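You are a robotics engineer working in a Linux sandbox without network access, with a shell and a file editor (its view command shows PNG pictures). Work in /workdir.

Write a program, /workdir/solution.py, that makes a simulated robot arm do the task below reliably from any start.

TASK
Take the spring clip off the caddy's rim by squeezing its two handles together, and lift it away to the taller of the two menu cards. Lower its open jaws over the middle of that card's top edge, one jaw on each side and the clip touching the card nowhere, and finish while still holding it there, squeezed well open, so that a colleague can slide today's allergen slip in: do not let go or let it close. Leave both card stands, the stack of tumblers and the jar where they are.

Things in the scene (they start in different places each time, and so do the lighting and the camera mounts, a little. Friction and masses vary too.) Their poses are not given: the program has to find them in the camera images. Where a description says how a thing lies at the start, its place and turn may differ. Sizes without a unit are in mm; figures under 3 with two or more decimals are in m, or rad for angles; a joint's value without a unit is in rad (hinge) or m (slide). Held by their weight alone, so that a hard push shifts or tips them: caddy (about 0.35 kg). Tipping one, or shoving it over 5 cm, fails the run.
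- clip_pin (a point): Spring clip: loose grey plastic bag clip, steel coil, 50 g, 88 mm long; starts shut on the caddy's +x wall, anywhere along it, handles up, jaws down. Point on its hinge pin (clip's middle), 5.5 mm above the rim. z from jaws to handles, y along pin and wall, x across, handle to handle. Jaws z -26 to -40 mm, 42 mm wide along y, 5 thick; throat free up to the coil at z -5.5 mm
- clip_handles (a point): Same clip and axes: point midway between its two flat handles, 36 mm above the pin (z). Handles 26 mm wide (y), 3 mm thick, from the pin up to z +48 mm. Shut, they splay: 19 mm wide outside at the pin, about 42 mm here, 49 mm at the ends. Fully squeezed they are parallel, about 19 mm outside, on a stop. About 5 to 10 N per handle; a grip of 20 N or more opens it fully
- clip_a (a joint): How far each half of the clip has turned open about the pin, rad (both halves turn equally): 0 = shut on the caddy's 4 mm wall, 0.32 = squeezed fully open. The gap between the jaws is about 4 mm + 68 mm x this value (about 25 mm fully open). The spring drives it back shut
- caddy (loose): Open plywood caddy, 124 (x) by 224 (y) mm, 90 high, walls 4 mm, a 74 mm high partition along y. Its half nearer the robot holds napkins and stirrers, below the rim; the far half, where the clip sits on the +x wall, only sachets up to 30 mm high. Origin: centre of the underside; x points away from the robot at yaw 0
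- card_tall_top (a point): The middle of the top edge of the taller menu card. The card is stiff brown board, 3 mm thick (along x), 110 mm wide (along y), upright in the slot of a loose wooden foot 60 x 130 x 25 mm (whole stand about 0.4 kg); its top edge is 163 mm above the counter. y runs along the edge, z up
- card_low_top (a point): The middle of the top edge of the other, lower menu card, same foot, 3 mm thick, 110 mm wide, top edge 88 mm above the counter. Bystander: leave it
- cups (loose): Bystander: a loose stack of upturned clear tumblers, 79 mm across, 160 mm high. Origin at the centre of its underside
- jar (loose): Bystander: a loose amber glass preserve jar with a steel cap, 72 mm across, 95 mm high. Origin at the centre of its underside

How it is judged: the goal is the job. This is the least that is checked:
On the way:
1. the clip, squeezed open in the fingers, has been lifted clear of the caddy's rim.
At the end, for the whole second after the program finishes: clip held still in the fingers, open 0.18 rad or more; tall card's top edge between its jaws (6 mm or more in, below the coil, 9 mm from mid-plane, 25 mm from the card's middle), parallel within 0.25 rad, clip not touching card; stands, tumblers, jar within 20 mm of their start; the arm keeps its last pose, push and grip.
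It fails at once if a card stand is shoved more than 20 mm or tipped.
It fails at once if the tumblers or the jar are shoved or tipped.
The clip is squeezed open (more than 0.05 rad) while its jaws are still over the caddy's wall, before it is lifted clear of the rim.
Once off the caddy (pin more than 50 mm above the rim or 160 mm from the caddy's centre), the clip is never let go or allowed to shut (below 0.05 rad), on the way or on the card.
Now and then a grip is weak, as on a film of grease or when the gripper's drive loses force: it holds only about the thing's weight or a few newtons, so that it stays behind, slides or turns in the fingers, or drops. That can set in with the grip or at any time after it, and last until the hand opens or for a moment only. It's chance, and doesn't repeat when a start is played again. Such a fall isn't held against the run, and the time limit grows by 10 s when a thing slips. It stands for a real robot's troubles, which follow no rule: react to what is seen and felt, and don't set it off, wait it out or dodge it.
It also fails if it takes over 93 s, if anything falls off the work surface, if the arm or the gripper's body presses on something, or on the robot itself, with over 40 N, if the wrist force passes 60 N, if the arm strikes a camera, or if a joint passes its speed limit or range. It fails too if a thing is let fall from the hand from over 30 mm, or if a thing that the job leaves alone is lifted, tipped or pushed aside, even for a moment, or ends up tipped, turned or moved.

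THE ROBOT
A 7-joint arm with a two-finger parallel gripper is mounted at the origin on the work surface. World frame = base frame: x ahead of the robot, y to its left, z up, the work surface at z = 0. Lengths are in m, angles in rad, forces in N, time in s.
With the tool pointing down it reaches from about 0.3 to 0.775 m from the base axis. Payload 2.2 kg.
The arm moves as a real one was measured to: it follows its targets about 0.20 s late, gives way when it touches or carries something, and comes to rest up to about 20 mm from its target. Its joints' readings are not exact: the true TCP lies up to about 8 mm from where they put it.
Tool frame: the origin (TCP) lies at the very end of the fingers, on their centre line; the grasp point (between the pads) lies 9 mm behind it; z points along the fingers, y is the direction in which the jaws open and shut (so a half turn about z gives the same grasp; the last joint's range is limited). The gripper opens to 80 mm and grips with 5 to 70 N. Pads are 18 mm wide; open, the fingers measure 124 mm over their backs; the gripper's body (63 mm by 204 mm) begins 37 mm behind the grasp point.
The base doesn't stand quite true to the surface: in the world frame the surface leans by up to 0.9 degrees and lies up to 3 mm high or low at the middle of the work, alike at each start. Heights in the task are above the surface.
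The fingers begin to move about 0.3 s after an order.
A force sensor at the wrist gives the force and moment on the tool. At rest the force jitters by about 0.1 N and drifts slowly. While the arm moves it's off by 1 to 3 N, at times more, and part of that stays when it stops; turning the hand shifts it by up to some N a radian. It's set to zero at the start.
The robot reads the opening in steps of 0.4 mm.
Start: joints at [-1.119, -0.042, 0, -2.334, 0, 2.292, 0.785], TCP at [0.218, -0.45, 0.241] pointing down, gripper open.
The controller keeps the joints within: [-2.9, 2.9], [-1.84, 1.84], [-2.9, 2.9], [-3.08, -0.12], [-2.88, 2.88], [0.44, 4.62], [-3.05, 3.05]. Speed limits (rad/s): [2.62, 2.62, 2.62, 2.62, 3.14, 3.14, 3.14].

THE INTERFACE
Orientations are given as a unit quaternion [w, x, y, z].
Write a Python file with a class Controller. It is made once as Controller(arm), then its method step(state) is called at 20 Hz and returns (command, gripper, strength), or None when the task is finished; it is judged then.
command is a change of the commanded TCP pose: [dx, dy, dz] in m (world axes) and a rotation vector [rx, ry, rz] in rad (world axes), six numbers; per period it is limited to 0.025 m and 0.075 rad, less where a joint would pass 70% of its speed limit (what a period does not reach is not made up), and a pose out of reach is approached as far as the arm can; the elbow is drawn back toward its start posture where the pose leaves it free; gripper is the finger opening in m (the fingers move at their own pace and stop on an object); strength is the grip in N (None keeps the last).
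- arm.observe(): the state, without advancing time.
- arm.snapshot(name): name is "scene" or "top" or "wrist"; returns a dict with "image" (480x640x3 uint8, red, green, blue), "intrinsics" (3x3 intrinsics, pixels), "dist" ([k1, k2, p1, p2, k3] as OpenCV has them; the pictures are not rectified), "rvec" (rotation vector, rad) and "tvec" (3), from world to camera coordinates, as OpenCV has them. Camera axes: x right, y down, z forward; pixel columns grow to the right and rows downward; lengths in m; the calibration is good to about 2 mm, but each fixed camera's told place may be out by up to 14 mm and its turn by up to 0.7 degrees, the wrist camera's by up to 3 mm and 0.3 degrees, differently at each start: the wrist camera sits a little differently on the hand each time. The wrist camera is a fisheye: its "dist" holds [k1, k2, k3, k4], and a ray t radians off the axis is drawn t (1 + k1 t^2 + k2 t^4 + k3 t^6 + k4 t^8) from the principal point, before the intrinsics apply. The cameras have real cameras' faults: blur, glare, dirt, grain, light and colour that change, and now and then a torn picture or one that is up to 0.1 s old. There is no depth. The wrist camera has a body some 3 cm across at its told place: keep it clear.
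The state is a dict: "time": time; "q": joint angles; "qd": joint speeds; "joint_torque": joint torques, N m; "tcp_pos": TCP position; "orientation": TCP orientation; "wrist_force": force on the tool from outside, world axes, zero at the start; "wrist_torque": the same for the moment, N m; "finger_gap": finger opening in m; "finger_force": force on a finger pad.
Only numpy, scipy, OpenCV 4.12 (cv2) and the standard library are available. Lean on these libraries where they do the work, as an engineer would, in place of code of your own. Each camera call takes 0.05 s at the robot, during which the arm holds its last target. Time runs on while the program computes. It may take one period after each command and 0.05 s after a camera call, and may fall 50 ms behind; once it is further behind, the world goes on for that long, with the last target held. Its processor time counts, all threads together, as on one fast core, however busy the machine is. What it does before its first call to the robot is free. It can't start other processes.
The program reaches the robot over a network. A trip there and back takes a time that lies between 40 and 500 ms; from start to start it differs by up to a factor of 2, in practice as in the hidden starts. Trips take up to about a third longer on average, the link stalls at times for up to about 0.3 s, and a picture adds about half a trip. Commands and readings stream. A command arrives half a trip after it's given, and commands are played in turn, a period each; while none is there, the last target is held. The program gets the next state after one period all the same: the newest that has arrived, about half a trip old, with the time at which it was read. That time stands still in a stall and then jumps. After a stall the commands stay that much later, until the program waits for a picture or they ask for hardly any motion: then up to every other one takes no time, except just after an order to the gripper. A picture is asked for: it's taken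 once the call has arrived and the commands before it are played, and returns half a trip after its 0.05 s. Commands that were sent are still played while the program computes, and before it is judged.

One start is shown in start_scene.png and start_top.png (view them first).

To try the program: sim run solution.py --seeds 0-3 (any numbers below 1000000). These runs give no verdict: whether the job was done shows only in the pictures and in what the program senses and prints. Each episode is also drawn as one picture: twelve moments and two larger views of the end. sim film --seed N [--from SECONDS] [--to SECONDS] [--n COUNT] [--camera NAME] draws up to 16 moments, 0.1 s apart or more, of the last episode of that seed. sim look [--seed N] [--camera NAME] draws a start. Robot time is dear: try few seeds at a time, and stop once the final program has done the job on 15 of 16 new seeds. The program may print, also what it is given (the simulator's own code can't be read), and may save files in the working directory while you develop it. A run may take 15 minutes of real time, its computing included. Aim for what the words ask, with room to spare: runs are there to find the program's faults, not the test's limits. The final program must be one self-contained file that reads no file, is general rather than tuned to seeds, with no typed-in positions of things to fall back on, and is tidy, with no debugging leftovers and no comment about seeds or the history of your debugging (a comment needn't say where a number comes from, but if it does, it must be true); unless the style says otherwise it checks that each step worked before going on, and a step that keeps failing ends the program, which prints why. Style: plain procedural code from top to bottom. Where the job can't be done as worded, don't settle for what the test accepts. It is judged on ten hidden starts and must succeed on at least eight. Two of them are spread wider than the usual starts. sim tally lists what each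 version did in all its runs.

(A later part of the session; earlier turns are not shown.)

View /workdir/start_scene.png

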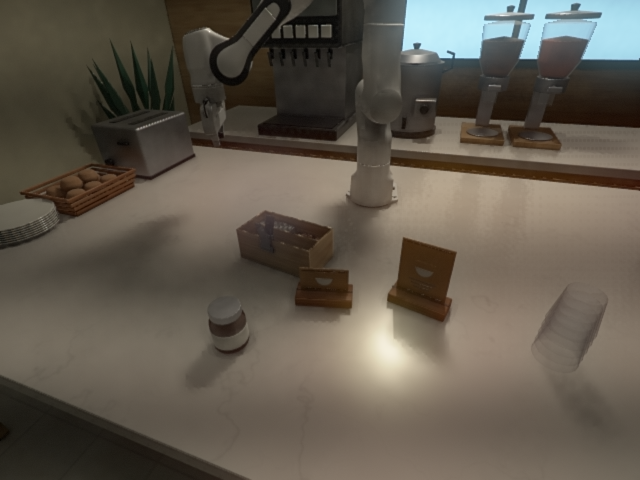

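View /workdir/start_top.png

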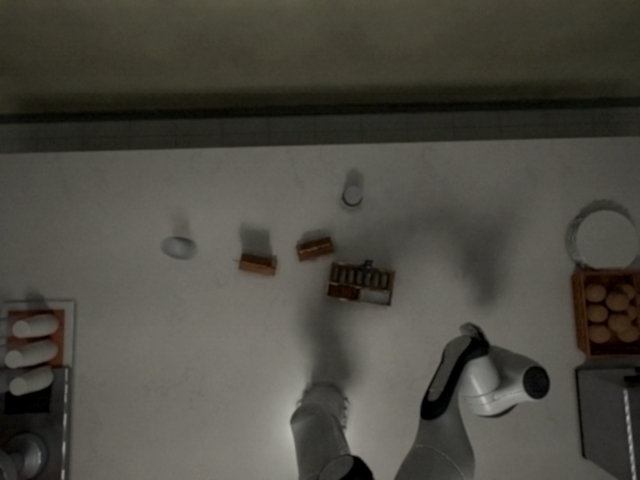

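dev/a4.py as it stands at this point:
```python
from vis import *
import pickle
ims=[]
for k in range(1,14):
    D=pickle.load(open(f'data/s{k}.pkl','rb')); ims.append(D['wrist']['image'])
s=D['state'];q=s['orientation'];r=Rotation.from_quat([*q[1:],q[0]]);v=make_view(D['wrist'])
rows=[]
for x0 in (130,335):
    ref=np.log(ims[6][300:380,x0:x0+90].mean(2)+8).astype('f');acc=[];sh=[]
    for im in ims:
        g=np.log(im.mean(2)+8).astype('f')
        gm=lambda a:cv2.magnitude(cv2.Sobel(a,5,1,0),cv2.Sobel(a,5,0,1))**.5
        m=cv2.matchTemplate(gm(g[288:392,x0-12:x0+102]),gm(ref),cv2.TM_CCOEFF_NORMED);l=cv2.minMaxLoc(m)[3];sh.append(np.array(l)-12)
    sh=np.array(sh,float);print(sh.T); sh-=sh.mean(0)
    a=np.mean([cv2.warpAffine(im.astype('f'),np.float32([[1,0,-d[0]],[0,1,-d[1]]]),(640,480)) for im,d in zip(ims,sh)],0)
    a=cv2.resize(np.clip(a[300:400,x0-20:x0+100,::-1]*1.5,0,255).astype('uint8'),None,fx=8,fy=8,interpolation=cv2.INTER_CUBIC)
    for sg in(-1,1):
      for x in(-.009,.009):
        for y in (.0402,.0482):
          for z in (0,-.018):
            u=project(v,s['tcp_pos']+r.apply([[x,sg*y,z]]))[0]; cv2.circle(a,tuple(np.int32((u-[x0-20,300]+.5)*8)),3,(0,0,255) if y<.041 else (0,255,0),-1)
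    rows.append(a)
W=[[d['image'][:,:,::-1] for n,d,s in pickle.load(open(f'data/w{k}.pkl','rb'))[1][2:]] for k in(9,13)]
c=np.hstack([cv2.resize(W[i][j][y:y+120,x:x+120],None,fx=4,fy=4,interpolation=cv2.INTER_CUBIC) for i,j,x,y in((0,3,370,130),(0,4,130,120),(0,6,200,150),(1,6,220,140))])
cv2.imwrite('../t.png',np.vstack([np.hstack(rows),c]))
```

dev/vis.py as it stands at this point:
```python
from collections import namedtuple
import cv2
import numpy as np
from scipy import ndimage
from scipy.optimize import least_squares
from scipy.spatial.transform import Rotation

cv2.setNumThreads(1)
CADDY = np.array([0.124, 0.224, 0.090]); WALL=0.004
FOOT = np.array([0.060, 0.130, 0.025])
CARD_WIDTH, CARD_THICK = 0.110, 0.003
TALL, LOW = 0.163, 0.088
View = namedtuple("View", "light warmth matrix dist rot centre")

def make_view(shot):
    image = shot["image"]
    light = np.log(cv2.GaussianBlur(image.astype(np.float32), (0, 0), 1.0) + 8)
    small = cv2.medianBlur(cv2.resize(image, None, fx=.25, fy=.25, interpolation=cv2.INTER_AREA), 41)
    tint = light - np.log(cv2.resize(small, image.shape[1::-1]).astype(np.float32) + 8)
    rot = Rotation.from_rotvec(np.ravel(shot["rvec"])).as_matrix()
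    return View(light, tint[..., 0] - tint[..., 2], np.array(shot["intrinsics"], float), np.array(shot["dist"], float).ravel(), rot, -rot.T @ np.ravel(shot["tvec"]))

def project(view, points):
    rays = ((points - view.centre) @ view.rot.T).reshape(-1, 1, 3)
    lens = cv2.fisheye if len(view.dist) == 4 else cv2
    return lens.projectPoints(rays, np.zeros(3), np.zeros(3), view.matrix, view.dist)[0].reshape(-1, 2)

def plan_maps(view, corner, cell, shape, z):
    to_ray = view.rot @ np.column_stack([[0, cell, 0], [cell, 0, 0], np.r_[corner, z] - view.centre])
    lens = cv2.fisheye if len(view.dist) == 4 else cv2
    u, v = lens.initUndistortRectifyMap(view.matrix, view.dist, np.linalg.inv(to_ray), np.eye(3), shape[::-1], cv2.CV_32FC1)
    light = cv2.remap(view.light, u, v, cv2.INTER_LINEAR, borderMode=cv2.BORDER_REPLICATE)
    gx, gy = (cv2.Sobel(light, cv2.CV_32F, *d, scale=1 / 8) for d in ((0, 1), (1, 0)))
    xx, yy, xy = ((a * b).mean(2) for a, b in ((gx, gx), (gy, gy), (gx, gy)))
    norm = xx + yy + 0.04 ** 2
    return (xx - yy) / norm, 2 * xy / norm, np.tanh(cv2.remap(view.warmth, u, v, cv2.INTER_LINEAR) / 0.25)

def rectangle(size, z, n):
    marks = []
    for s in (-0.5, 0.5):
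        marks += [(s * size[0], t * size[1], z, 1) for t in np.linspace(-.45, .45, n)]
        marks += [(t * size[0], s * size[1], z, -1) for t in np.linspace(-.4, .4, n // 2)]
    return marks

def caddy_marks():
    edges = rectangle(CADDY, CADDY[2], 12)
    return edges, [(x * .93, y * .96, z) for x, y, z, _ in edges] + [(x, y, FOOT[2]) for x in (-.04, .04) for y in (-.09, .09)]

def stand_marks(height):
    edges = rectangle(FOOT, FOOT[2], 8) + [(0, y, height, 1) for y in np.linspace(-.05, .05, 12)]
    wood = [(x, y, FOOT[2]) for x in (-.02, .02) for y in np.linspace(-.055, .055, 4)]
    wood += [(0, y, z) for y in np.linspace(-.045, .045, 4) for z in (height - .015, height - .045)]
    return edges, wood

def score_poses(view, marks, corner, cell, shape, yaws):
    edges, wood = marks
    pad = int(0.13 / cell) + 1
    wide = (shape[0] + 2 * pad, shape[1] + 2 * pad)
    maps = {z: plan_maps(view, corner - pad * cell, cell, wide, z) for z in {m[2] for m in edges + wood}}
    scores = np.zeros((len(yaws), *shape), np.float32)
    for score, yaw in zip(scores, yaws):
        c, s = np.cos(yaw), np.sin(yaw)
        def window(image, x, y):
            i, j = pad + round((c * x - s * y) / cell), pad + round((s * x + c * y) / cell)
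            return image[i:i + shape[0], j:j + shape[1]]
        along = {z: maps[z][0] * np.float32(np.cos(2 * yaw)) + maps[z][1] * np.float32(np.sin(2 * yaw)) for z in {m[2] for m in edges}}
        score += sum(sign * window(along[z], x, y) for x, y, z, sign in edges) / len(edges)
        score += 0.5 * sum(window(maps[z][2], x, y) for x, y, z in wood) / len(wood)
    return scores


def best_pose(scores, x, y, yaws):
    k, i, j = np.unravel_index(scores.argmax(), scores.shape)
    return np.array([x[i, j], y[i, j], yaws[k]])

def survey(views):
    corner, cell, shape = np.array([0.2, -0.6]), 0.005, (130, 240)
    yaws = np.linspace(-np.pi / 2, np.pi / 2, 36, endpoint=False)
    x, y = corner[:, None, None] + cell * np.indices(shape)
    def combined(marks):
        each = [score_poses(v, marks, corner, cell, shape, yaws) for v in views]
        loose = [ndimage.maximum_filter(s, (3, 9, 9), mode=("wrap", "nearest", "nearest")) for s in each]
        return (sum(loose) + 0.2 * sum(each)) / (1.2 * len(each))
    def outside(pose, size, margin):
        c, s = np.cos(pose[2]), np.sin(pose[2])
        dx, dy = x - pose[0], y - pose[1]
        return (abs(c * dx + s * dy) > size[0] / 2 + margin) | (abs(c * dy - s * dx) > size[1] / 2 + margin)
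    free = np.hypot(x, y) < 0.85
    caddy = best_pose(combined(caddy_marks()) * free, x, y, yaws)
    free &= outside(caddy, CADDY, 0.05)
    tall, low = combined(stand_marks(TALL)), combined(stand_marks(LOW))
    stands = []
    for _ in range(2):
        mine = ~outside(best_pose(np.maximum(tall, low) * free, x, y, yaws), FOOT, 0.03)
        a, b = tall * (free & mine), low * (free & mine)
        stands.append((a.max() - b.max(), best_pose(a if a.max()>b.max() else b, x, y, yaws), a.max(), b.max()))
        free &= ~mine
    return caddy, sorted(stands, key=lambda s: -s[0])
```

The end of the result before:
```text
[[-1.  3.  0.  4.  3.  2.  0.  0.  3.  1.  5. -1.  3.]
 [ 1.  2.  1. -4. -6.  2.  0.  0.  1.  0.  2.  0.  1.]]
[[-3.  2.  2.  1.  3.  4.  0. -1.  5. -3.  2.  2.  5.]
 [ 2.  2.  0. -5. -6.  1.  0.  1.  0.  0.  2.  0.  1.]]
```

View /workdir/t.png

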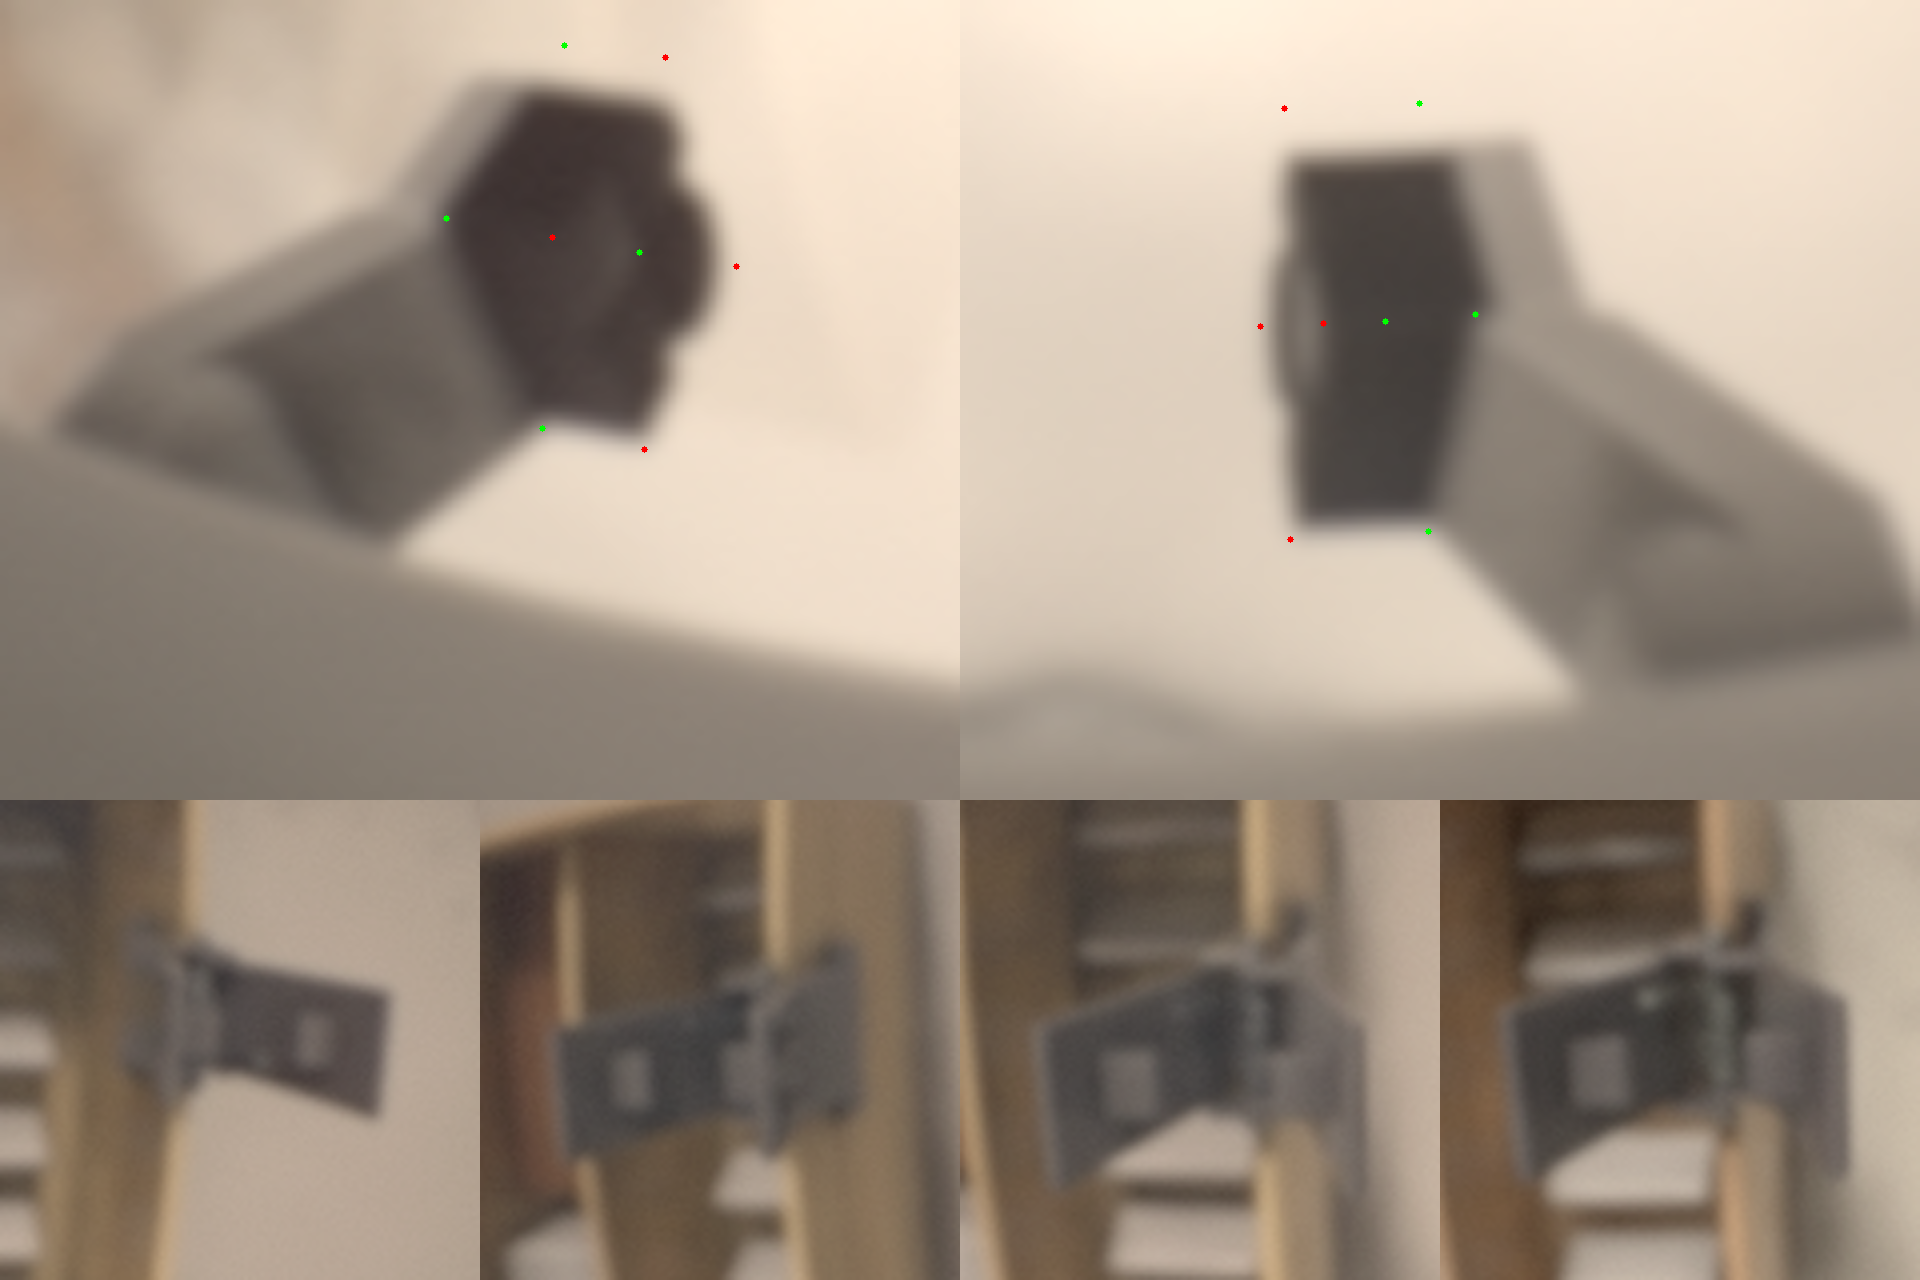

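```bash
cd /workdir/dev; cat > fit.py <<'E'
from vis import *
Pose = namedtuple("Pose", "pos rot")
Box = namedtuple("Box", "pos rot half")
PIN_HEIGHT = CADDY[2] + 0.0055
FULL_OPEN = 0.32

def turn(axis, angle):
    return Rotation.from_euler(axis, angle).as_matrix()

def box(xs, ys, zs, rot=np.eye(3)):
    spans = np.array([xs, ys, zs], float)
    return Box(rot @ spans.mean(1), rot, abs(spans[:, 1] - spans[:, 0]) / 2)

def placed(boxes, pose):
    return [Box(pose.pos + pose.rot @ b.pos, pose.rot @ b.rot, b.half) for b in boxes]

def clip_model(angle):
    boxes = []
    for s in (-1, 1):
        boxes.append(box((s * 0.0065, s * 0.0095), (-0.013, 0.013), (0, 0.048), turn("y", s * (FULL_OPEN - angle))))
        boxes.append(box((s * 0.002, s * 0.007), (-0.021, 0.021), (-0.040, -0.026), turn("y", -s * angle)))
    return boxes

def stand_model(height):
    return [box((-0.0015, 0.0015), (-0.055, 0.055), (0.025 - height, 0)), box((-0.03, 0.03), (-0.065, 0.065), (-height, 0.025 - height))]

CADDY_MODEL = [box((-0.062, 0.062), (-0.112, 0.112), (-0.03, 0))]

def tip_model(gap):
    return [box((-0.0085, 0.0085), (s * (gap / 2 + 0.001), s * (gap / 2 + 0.0145)), (-0.018, -0.0015)) for s in (-1, 1)]

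def hand_model(gap):
    boxes = [box((-0.036, 0.036), (-0.106, 0.106), (-0.13, -0.042))]
    for s in (-1, 1):
        boxes.append(box((-0.011, 0.011), (s * (gap / 2 - 0.002), s * (gap / 2 + 0.017)), (-0.021, 0.002)))
        boxes.append(box((-0.014, 0.014), (s * (gap / 2 + 0.004), s * (gap / 2 + 0.029)), (-0.046, -0.018)))
    return boxes

def hidden(points, eye, boxes):
    blocked = np.zeros(len(points), bool)
    for b in boxes:
        start, ray = (eye - b.pos) @ b.rot, (points - eye) @ b.rot + 1e-12
        near, far = (-b.half - start) / ray, (b.half - start) / ray
        enter, leave = np.minimum(near, far).max(1), np.maximum(near, far).min(1)
        blocked |= (enter < leave) & (enter < 1) & (leave > 0)
    return blocked

def outline(view, boxes, blockers, spacing):
    """points and outward directions"""
    points, outward = [], []
    for b in boxes:
        eye = (view.centre - b.pos) @ b.rot
        mine, out = [], []
        for i, j, k in ((0, 1, 2), (1, 2, 0), (2, 0, 1)):
            n = int(2 * b.half[i] / spacing)
            for sj in (-1, 1):
                for sk in (-1, 1):
                    if n > 1 and (sj * eye[j] > b.half[j]) != (sk * eye[k] > b.half[k]):
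                        p = np.zeros((n, 3))
                        p[:, i], p[:, j], p[:, k] = np.linspace(-1, 1, n) * (b.half[i] - spacing / 2), sj * b.half[j], sk * b.half[k]
                        side = np.cross(np.eye(3)[i], p[0] - eye)
                        side *= np.sign(side @ p[0]) / np.linalg.norm(side)
                        mine.append(b.pos + p @ b.rot.T); out.append(np.tile(b.rot @ side, (n, 1)))
        if mine:
            mine, out = np.vstack(mine), np.vstack(out)
            keep = ~hidden(mine, view.centre, [o for o in boxes if o is not b] + blockers)
            points.append(mine[keep]); outward.append(out[keep])
    return np.vstack(points), np.vstack(outward)

MIX = np.float32([[1/3,1/3,1/3],[1,0,-1]])
def edge_profiles(view, points, outward, reach):
    pixels = project(view, points)
    normals = project(view, points + 1e-4 * outward) - pixels
    normals /= np.linalg.norm(normals, axis=1, keepdims=True)
    steps = np.arange(-reach - 1, reach + 2)
    grid = (pixels[:, None] + steps[:, None] * normals[:, None]).astype(np.float32)
    light = cv2.remap(view.light, grid, None, cv2.INTER_LINEAR, borderMode=cv2.BORDER_REPLICATE)
    change = (np.exp(light[:, 2:]) - np.exp(light[:, :-2])) / np.exp(light).mean((1, 2), keepdims=True) / 2
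    tint = light[..., 0] - light[..., 2]
    strength = np.hypot(change.mean(2), (tint[:, 2:] - tint[:, :-2]) * 0.75)
    inside = np.all((pixels > 5) & (pixels < (635, 475)), axis=1)
    return pixels, normals, strength * inside[:, None]

def shifted(pose, d):
    return Pose(pose.pos + pose.rot @ d[:3], pose.rot @ Rotation.from_rotvec(d[3:]).as_matrix())

def fit(model, start, sights, spread, spacing=0.004, reaches=(10, 6, 4, 4), dbg=None):
    spread = np.array(spread); total = np.zeros(6)
    for reach in reaches:
        pose = shifted(start, total)
        rows, gaps, weights = [], [], []
        if dbg is not None: dbg.clear()
        for view, blockers in sights:
            points, outward = outline(view, placed(model, pose), blockers, spacing)
            if not len(points): continue
            pixels, normals, strength = edge_profiles(view, points, outward, reach)
            a, b, c = strength[:, :-2], strength[:, 1:-1], strength[:, 2:]
            offsets = np.arange(1 - reach, reach)
            peaks = b * (b > a) * (b >= c) * np.exp(-0.5 * (offsets / reach * 1.5) ** 2)
            at = np.arange(len(points)), peaks.argmax(1)
            gap = offsets[at[1]] + 0.5 * (c - a)[at] / np.maximum((2 * b - a - c)[at], 1e-6)
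            found = peaks[at] > 0.01
            local = (points - pose.pos) @ pose.rot
            moved = [shifted(start, total + 1e-4 * d) for d in np.eye(6)]
            rows.append(np.column_stack([((project(view, m.pos + local @ m.rot.T) - pixels) * normals).sum(1) / 1e-4 for m in moved]))
            gaps.append(np.where(found, gap, reach)); weights.append(found * np.minimum(b[at] / 0.05, 1))
            if dbg is not None: dbg.append((view, pixels, pixels + normals * gaps[-1][:, None], found))
        rows, gaps, weights = np.vstack(rows), np.concatenate(gaps), np.concatenate(weights)
        step = np.zeros(6)
        for scale in (reach, reach / 2, reach / 3, reach / 3, reach / 3):
            w = weights / (1 + ((gaps - rows @ step) / scale) ** 2) ** 2 / 9
            step = np.linalg.solve(rows.T * w @ rows + np.diag(spread ** -2.), rows.T @ (w * gaps) - total / spread ** 2)
        total = total + step
    return shifted(start, total), np.mean((abs(gaps - rows @ step) < 1.5) & (weights > 0)), total

def locate(views, marks, guess, radius=0.045):
    cell = 0.003
    n = 2 * round(radius / cell) + 1
    corner, yaws = guess[:2] - cell * (n // 2), guess[2] + np.arange(-0.24, 0.25, 0.03)
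    x, y = corner[:, None, None] + cell * np.indices((n, n))
    each = [score_poses(v, marks, corner, cell, (n, n), yaws) for v in views]
    s = sum(ndimage.maximum_filter(e, (1, 3, 3)) + 0.2 * e for e in each) / (1.2 * len(each))
    return best_pose(s, x, y, yaws), s.max()

def find_clip(sights, caddy):
    model = clip_model(0)
    ys = np.arange(-0.096, 0.0961, 0.002)
    out=[]
    for side in (1,-1):
      sc=np.zeros(len(ys)); gr=np.zeros(len(ys))
      for view, blockers in sights:
        for n,y in enumerate(ys):
            pose = shifted(caddy, np.array([side*0.060, y, 0.0055, 0, 0, 0]))
            points, outward = outline(view, placed(model, pose), [], 0.006)
            _, _, s = edge_profiles(view, points, outward, 2)
            sc[n]+=np.tanh(s.max(1)/0.08).mean()
            body = pose.pos + np.array([(0, v, -0.0055) for v in np.linspace(-0.012, 0.012, 7)]) @ pose.rot.T
            gr[n]-=cv2.remap(view.warmth, project(view, body)[None].astype(np.float32), None, cv2.INTER_LINEAR).mean()
      gr-=np.median(gr); sc-=np.median(sc)
      out.append((sc,gr))
    return ys,out
E
cat > a5.py <<'E'
from fit import *
import pickle,time
np.set_printoptions(precision=1,suppress=True,linewidth=200)
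def tool(s):
    q=s['orientation'];return Pose(s['tcp_pos'],Rotation.from_quat([*q[1:],q[0]]).as_matrix())
def draw(dbg,size=480,z=None):
    o=[]
    for v,p,q,f in dbg:
        c=(p.max(0)+p.min(0))/2; z=size/(np.ptp(p,axis=0).max()+30)
        M=np.float32([[z,0,size/2-z*c[0]],[0,z,size/2-z*c[1]]])
        im=cv2.warpAffine(np.clip((np.exp(v.light)-8)*1.2,0,255).astype('uint8')[...,::-1],M,(size,size))
        for a,b,ff in zip(p,q,f):
            cv2.circle(im,tuple(np.int32(M@np.r_[a,1])),1,(0,0,255),-1)
            if ff: cv2.circle(im,tuple(np.int32(M@np.r_[b,1])),1,(0,255,0),-1)
        o.append(im)
    return o
if __name__=='__main__':
  rows=[]
  for k in (6,9,13):
    log,sn,(caddy,card)=pickle.load(open(f'data/w{k}.pkl','rb'))
    V=[(make_view(d),tool(s),s['finger_gap']) for n,d,s in sn[2:]]
    dbg=[];row=[];offs=[]
    for v,t,g in V:
        p,q,d=fit(tip_model(g),t,[(v,placed(hand_model(g)[2::2],t))],[.002]*3+[1e-4]*3,.002,dbg=dbg);print('tips',d[:3]*1e3,round(q,2));offs.append(d[:3])
    row+=draw(dbg,320)
    off=np.median(offs,0)
    S=[(v._replace(centre=v.centre-t.rot@off),placed(hand_model(g),t)) for v,t,g in V]
    t0=time.process_time()
    g,sc=locate([v for v,_ in S[:2]],stand_marks(TALL),card);print('card',(g-card)*1e3,sc,locate([v for v,_ in S[:2]],stand_marks(LOW),card)[1],time.process_time()-t0)
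    st=Pose(np.r_[g[:2],TALL],turn('z',g[2]))
    for ss in (S[:3],S[:1],S[1:2],S[:2]):
        p,q,d=fit(stand_model(TALL),st,ss,[.01]*3+[.015,.015,.05],dbg=dbg);print(' ',d*1e3,round(q,2))
    row+=draw(dbg,320)
    g,sc=locate([v for v,_ in S[3:4]],caddy_marks(),caddy);print('caddy',(g-caddy)*1e3,sc)
    st=Pose(np.r_[g[:2],.09],turn('z',g[2]))
    for ss in (S[3:6],S[4:5],S[5:6],S[6:7],S[3:4]):
        p,q,d=fit(CADDY_MODEL,st,ss,[.01]*3+[.015,.015,.05],.006,dbg=dbg);print(' ',d*1e3,round(q,2))
    row+=draw(dbg,320);t0=time.process_time()
    ys,o=find_clip(S[3:4],p);print(time.process_time()-t0,[(ys[a.argmax()].round(3),a.max().round(2),ys[b.argmax()].round(3),b.max().round(2)) for a,b in o])
    st=shifted(p,np.array([.06,ys[(o[0][0]+o[0][1]).argmax()],.0055,0,0,0]))
    for ss in (S[3:4],S[4:5],S[5:6],S[6:7],S[3:6]):
        p,q,d=fit(clip_model(0)[::2],st,ss,[.003,.005,.003,.01,.01,.01],.003,(6,4,4),dbg=dbg);print(' clip',d*1e3,round(q,2))
    row+=draw(dbg,320)
    rows.append(np.hstack(row))
  cv2.imwrite('../t.png',np.vstack(rows))
E
python3 a5.py
```

View /workdir/t.png

```text
tips [-1.2  0.5 -0.8] 0.65
tips [-0.8  0.6 -0.4] 0.76
tips [-0.9  0.6 -0.3] 0.65
tips [-0.9  0.5 -0.5] 0.75
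tips [-0.6  0.6 -0.5] 0.75
tips [-0.9  0.7 -0.2] 0.64
tips [-1.   0.7 -0.6] 0.78
card [9. 6. 0.] 0.7741671 0.56993634 0.08772398600000009
  [  0.6   2.1   4.4 -20.  -16.4  -3.1] 0.56
  [ -2.1   0.8  -0.4 -23.9  -8.2  11.6] 0.78
  [  3.4   2.1  -0.  -17.8 -17.7  22.6] 0.87
  [  0.6   3.    4.6 -24.3 -27.7  27.4] 0.6
caddy [ 6. -3. 30.] 1.0351518
  [ -2.3   1.5   6.9 -18.1   1.   15.2] 0.67
  [ -3.4  -0.7   5.9  -4.   -1.5 -11.4] 0.68
  [ 2.5  1.3 12.6 -4.7 -0.3 13.5] 0.75
  [ 1.3  1.7 11.5 -3.9 -0.3 11.8] 0.76
  [-1.3  2.   4.6 -9.3  2.2 18.4] 0.82
0.6113110879999999 [(np.float64(0.014), np.float64(0.29), np.float64(0.004), np.float64(0.36)), (np.float64(-0.07), np.float64(0.09), np.float64(0.008), np.float64(0.23))]
 clip [ 0.5  2.  -0.2 -1.3  1.3  2.2] 0.7
 clip [ 0.6  2.3 -0.5  0.2  0.2  0.3] 0.49
 clip [ 0.3  2.3 -0.2 -0.4  0.1  0.1] 0.48
 clip [-0.1  1.9 -0.1 -0.7  0.1  0.3] 0.36
 clip [ 0.5  2.1 -0.4 -1.3  1.4  1.4] 0.55
tips [-1.6  0.7 -0. ] 0.75
tips [-1.2  1.   0.5] 0.7
tips [-1.4  0.8 -0. ] 0.82
tips [-0.9  0.8  0.5] 0.74
tips [-1.1  0.7  0.3] 0.81
tips [-0.9  0.7  0.6] 0.81
tips [-0.9  0.7  0.6] 0.82
card [18.  0. 90.] 0.82297987 0.610405 0.08917187800000015
  [ -1.   -3.2   3.7  -5.2 -10.7 -16.5] 0.66
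  [-2.4 -3.1  1.  -6.8 -3.7  9.9] 0.92
  [  0.8  -0.1   1.7   1.2 -35.6   4.1] 0.92
  [-0.7  0.4  4.  -0.1 -0.1 15.8] 0.61
caddy [ -9. -21.   0.] 0.916841
  [ -0.1   0.8   0.9 -17.5  -3.   -5.1] 0.64
  [  4.3  -0.1   5.2  -3.4   2.  -40.4] 0.58
  [ -6.6   1.5  -7.6  -6.1  -1.3 -14.8] 0.89
  [ -4.6   1.1  -6.2  -6.   -0.9 -12.7] 0.89
  [  3.1   2.   -6.9  -6.4  -0.4 -11.1] 0.85
0.6135920289999999 [(np.float64(0.05), np.float64(0.22), np.float64(0.044), np.float64(0.3)), (np.float64(0.092), np.float64(0.04), np.float64(0.052), np.float64(0.06))]
 clip [ 0.1  3.3 -0.3 -1.1  0.5  0.9] 0.54
 clip [ 3.1  3.4 -1.6 -1.1 -1.  -0.3] 0.49
 clip [-3.   1.3  0.3 -0.3 -0.5 -1.6] 0.61
 clip [-2.6  0.2  0.7  0.6 -0.1 -2. ] 0.47
 clip [ 1.3  3.1 -2.7 -2.6  0.3 -0.9] 0.47
tips [-0.9  1.2 -0. ] 0.75
tips [-1.   1.2 -0.3] 0.78
tips [-1.1  1.  -0.5] 0.75
tips [-0.9  0.9  0.1] 0.79
tips [-1.   0.8  0.1] 0.72
tips [-1.4  0.8 -1.2] 0.64
tips [-1.5  0.8 -1. ] 0.69
card [  6. -12.  30.] 1.035942 0.88793015 0.0848310699999999
  [-0.7 -1.7  3.3 15.2 -8.3 -1.8] 0.62
  [-4.1 -5.  -2.2 17.1  0.3 25.5] 0.93
  [  0.7  -2.    1.3  23.7 -23.7  -1.2] 0.92
  [ -0.8  -1.6   3.8  22.  -27.4   4.2] 0.63
caddy [  3. -15.  30.] 1.1898559
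  [  1.7   0.    4.3  -7.6   2.4 -23.9] 0.65
  [  1.7  -0.3   3.9  -5.7   0.3 -32.7] 0.73
  [  2.8   0.1   5.7  -6.1  -0.7 -10.5] 0.78
  [  2.9   0.1   6.2  -5.5  -0.5 -15.9] 0.85
  [  1.2   1.4  -1.   -4.3  -0.8 -19.4] 0.79
0.6433349129999995 [(np.float64(0.058), np.float64(0.3), np.float64(0.052), np.float64(0.29)), (np.float64(0.092), np.float64(0.05), np.float64(-0.056), np.float64(0.03))]
 clip [ 0.4 -0.6 -0.1 -1.1  0.6  0.5] 0.59
 clip [ 2.   0.3 -0.2 -0.  -0.2  2. ] 0.49
 clip [-1.4 -1.3 -0.2  0.3  0.2  0.3] 0.35
 clip [-0.8 -1.5  0.1 -0.9 -0.  -0. ] 0.38
 clip [ 1.1 -0.8 -1.5 -0.9  0.8  2.4] 0.47
```

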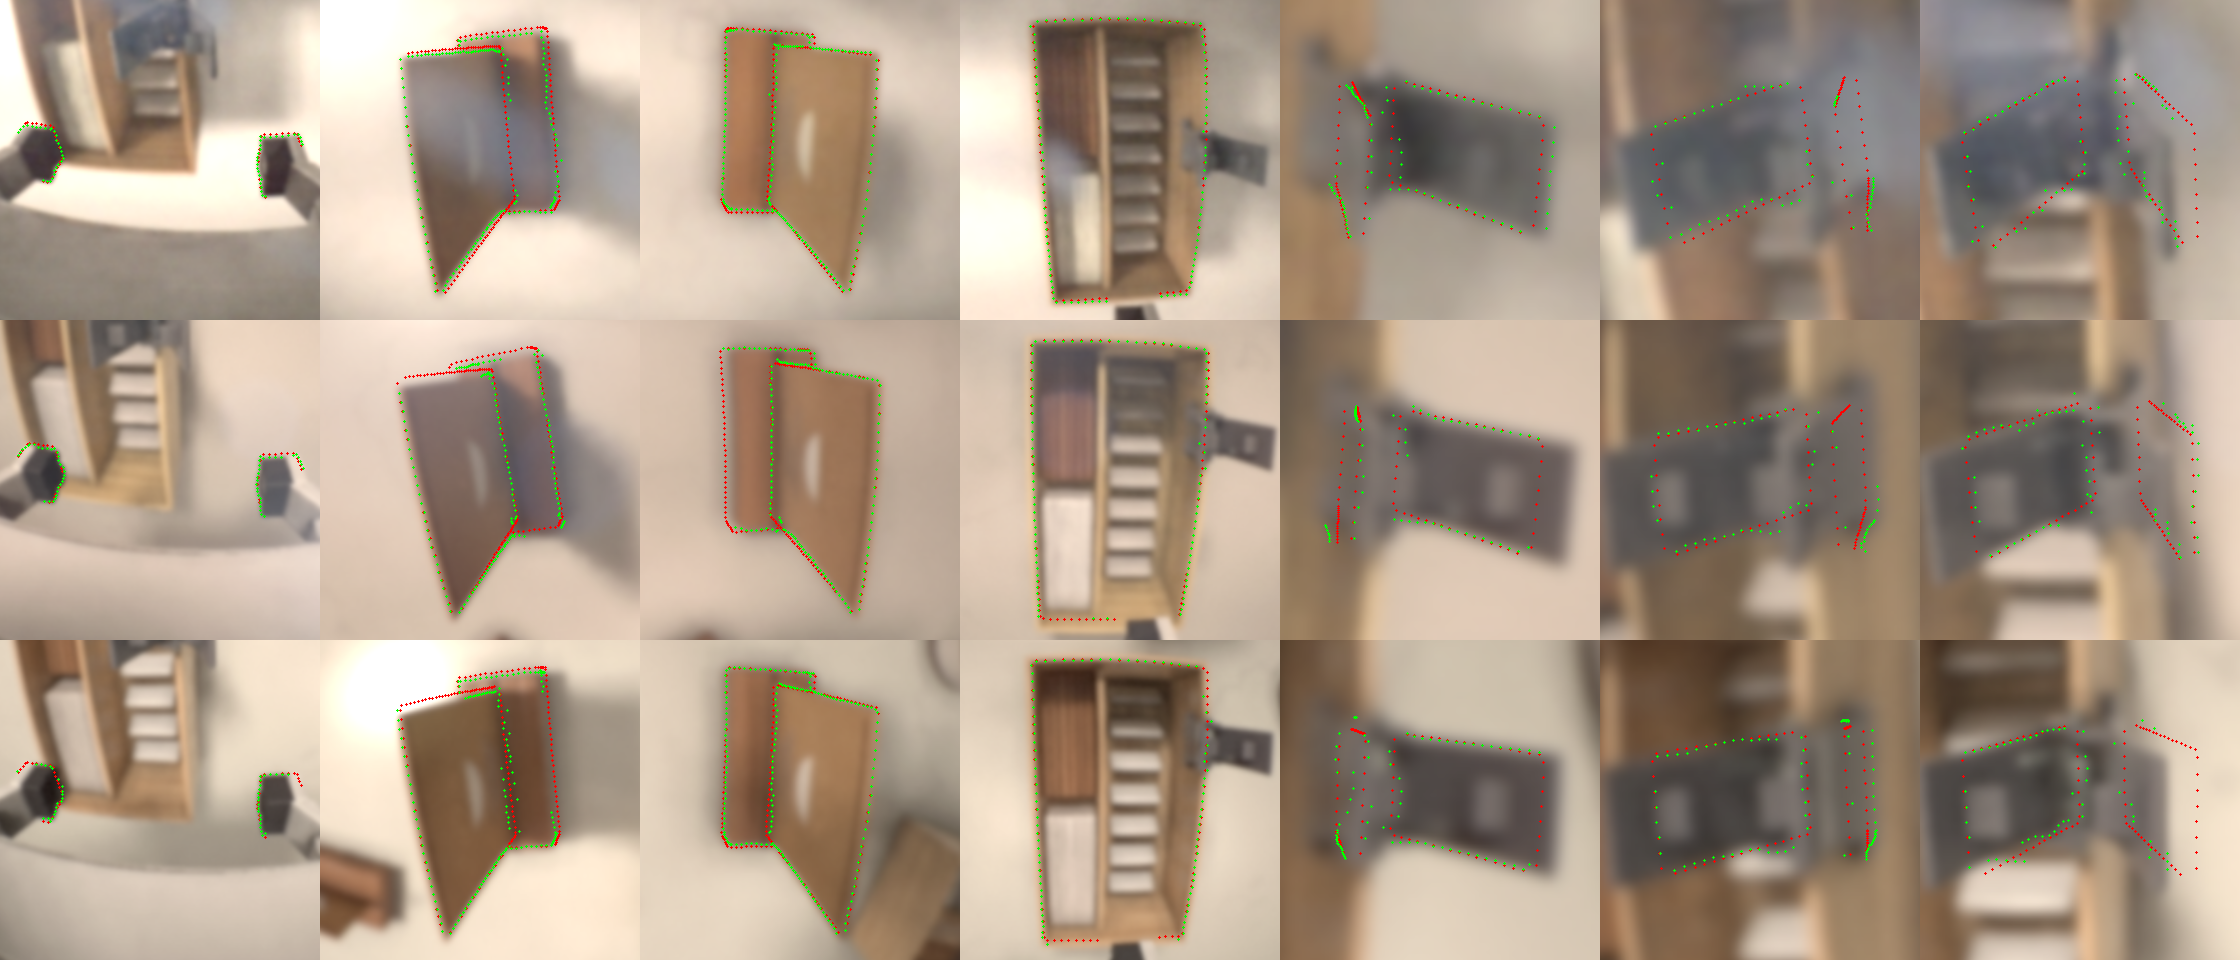

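```bash
cd /workdir/dev; python3 - <<'E'
s=open('fit.py').read()
a=s.index("    change = (np.exp"); b=s.index("    inside = np.all")
s=s[:a]+'''    linear = np.maximum(np.exp(light) - 8, 1) ** GAMMA[0]
    linear /= view.white
    linear /= linear.mean((1, 2), keepdims=True)
    change = (linear[:, 2:] - linear[:, :-2]) / 2
    cooling = change[..., 2] - change[..., 0]
    strength = np.maximum(cooling, 0) if wood else np.hypot(change.mean(2) / 2, cooling)
'''+s[b:]
s=s.replace("outward, reach):","outward, reach, wood=False):").replace("dbg=None):","dbg=None, wood=False):").replace("points, outward, reach)\n","points, outward, reach, wood)\n").replace("MIX =","GAMMA=[2.2]\nMIX =")
s=s.replace("linear /= view.white","linear /= cv2.remap(view.white, grid[:, reach + 1][:, None] / 4, None, cv2.INTER_LINEAR, borderMode=cv2.BORDER_REPLICATE) ** GAMMA[0]")
open('fit.py','w').write(s)
s=open('vis.py').read()
s=s.replace('"light warmth matrix','"light warmth white matrix').replace("tint[..., 2], np","tint[..., 2], small.astype(np.float32) + 1, np")
open('vis.py','w').write(s)
s=open('a5.py').read()
s=s.replace("[.015,.015,.05],dbg=dbg","[.015,.015,.05],dbg=dbg,wood=WOOD").replace(".006,dbg=dbg",".006,dbg=dbg,wood=True").replace("import pickle,time","import pickle,time,sys\nWOOD=int(sys.argv[1]) if __name__=='__main__' else 0").replace("(6,4,4)","(10,6,4,4)").replace(";print('tips',d[:3]*1e3,round(q,2))","").replace("off=np.median(offs,0)","off=np.median(offs,0);print(off*1e3,np.std(offs,0)*1e3)")
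open('a5.py','w').write(s)
E
python3 a5.py 0 | grep -A4 card;  python3 a5.py 1
```

View /workdir/t.png

```text
card [ 9.  9. 30.] 0.7743976 0.57650334 0.066873709
  [ -1.1   0.7   6.2 -21.5 -13.1 -13.2] 0.73
  [ -1.7  -0.    5.1 -24.   -9.4 -17.9] 0.76
  [ -1.1   1.8   6.4 -17.8 -11.8  -0.6] 0.77
  [ -1.    1.    6.3 -20.3 -12.   -4.7] 0.69
--
card [18.  0. 90.] 0.81935906 0.60537875 0.06703325900000001
  [ -0.6  -2.    6.5  -3.8 -16.1  -4.6] 0.63
  [-0.7 -2.1  6.6 -5.5 -2.   8.8] 0.89
  [ -1.3   1.8   7.5   2.4 -27.3   5.3] 0.83
  [-0.8  2.   6.4  3.5  1.9  9.4] 0.59
--
card [  6. -12.  30.] 1.0306174 0.8896259 0.0655895860000002
  [ -1.6  -2.8   6.2  24.7 -20.4  13.7] 0.72
  [-0.7 -2.6  7.6 17.3 -9.5 20. ] 0.92
  [ -2.2  -0.1   7.1  22.5 -18.7  -2.9] 0.83
  [ -1.4  -3.    6.4  23.2 -16.9  15.3] 0.68
[-1.9  0.5 -0.3] [0.2 0.  0.2]
card [ 9.  9. 30.] 0.7743976 0.57650334 0.06837717100000007
  [ -1.6   1.2   7.3 -21.5 -16.9  -9.9] 0.58
  [ -1.9  -1.2   6.8 -16.8  -3.5 -17.3] 0.62
  [ -1.1   1.5   6.5 -17.8 -17.9  -4. ] 0.72
  [ -1.5   0.9   7.4 -16.5 -17.4  -0.1] 0.58
caddy [ 6. -3. 60.] 1.0239743
  [ -4.3   4.2  11.  -25.1 -14.1 -10.7] 0.67
  [ -1.7   1.9  11.8  -8.5  -0.9 -35.7] 0.66
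  [  2.3   2.8  16.3  -4.1   0.5 -17.5] 0.66
  [  2.1   3.3  15.9  -4.8   0.5 -17.3] 0.75
  [ -4.5   3.9  13.  -12.6  -0.1  -8.9] 0.93
0.5167350889999998 [(np.float64(0.016), np.float64(0.33), np.float64(0.006), np.float64(0.36)), (np.float64(-0.046), np.float64(0.06), np.float64(0.008), np.float64(0.1))]
 clip [ 1.   0.7  0.6 -1.3 -0.1  1.2] 0.67
 clip [-1.9 -0.4 -0.2 -0.7 -0.2  0.4] 0.73
 clip [-0.2  0.3  1.1  0.   0.1 -0.3] 0.6
 clip [-0.4  0.5  0.5  0.4  1.1 -0.9] 0.58
 clip [ 0.   0.6  2.1 -1.5 -0.9  4.1] 0.64
[-1.8  0.6  0.6] [0.1 0.1 0.1]
card [18.  0. 90.] 0.81935906 0.60537875 0.08715269499999989
  [ -1.4   2.    7.9  -0.9 -22.1   7.4] 0.46
  [-1.4 -2.6  7.5 -6.1 -5.3 14. ] 0.83
  [ -0.1   1.8   6.5   1.5 -34.7  -5.4] 0.8
  [-1.3  2.2  7.9  2.8 -6.4  7.4] 0.54
caddy [ -9. -18.   0.] 0.9047841
  [  0.3   2.6  10.  -26.7 -11.  -11.8] 0.76
  [  2.8   1.6  11.5  -9.9  -0.  -27.2] 0.67
  [ -5.    3.6   1.5  -5.1   0.2 -14.8] 0.88
  [ -3.5   3.4   2.9  -4.9   0.3 -14.2] 0.92
  [  0.2   2.2  12.1  -9.6   0.6 -11.2] 0.93
0.5231324109999997 [(np.float64(0.05), np.float64(0.28), np.float64(0.048), np.float64(0.23)), (np.float64(0.008), np.float64(0.03), np.float64(0.096), np.float64(0.02))]
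 clip [ 0.3  0.5 -0.4 -1.5  0.1  2.6] 0.9
 clip [ 0.3 -0.1  0.  -0.8  0.2 -1.8] 0.76
 clip [1.4 1.3 0.4 0.3 0.4 0.4] 0.72
 clip [1.5 1.2 0.4 0.1 0.2 0.2] 0.61
 clip [ 0.5  0.3 -0.7 -2.1 -0.6  2. ] 0.73
[-1.9  0.8  0.2] [0.1 0.1 0.1]
card [  6. -12.  30.] 1.0306174 0.8896259 0.06544497599999977
  [ -1.9  -3.    7.2  22.4 -26.2  13.6] 0.63
  [-0.2 -2.5 10.1 13.7 -9.6 19.5] 0.82
  [ -2.3  -0.3   7.4  21.8 -25.7  -6.9] 0.83
  [ -1.7  -3.    7.5  19.4 -20.9  17.3] 0.65
caddy [  3. -12.   0.] 1.195628
  [ -1.3   2.6   9.7 -17.9 -17.1  17.8] 0.71
  [ 0.2  1.1  8.9 -6.6 -2.9 -2.2] 0.68
  [-5.4  3.6  3.  -5.2  0.4 13.3] 0.93
  [-4.5  3.5  3.9 -4.5  0.5 14.8] 0.92
  [-1.4  2.4 11.9 -8.2 -4.4 19.2] 0.95
0.5129674230000001 [(np.float64(0.054), np.float64(0.36), np.float64(0.05), np.float64(0.22)), (np.float64(0.088), np.float64(0.07), np.float64(0.096), np.float64(0.01))]
 clip [ 0.4  0.4 -0.1 -1.3  0.3  1. ] 0.71
 clip [ 0.9 -0.4  0.1 -0.5  0.7  0.1] 0.59
 clip [-1.1 -0.2  0.3 -0.8  0.9  0.9] 0.65
 clip [-1.   0.2  0.1 -0.4 -0.9 -1.2] 0.71
 clip [-0.8 -0.1  1.6 -1.9  0.6  5.5] 0.68
```

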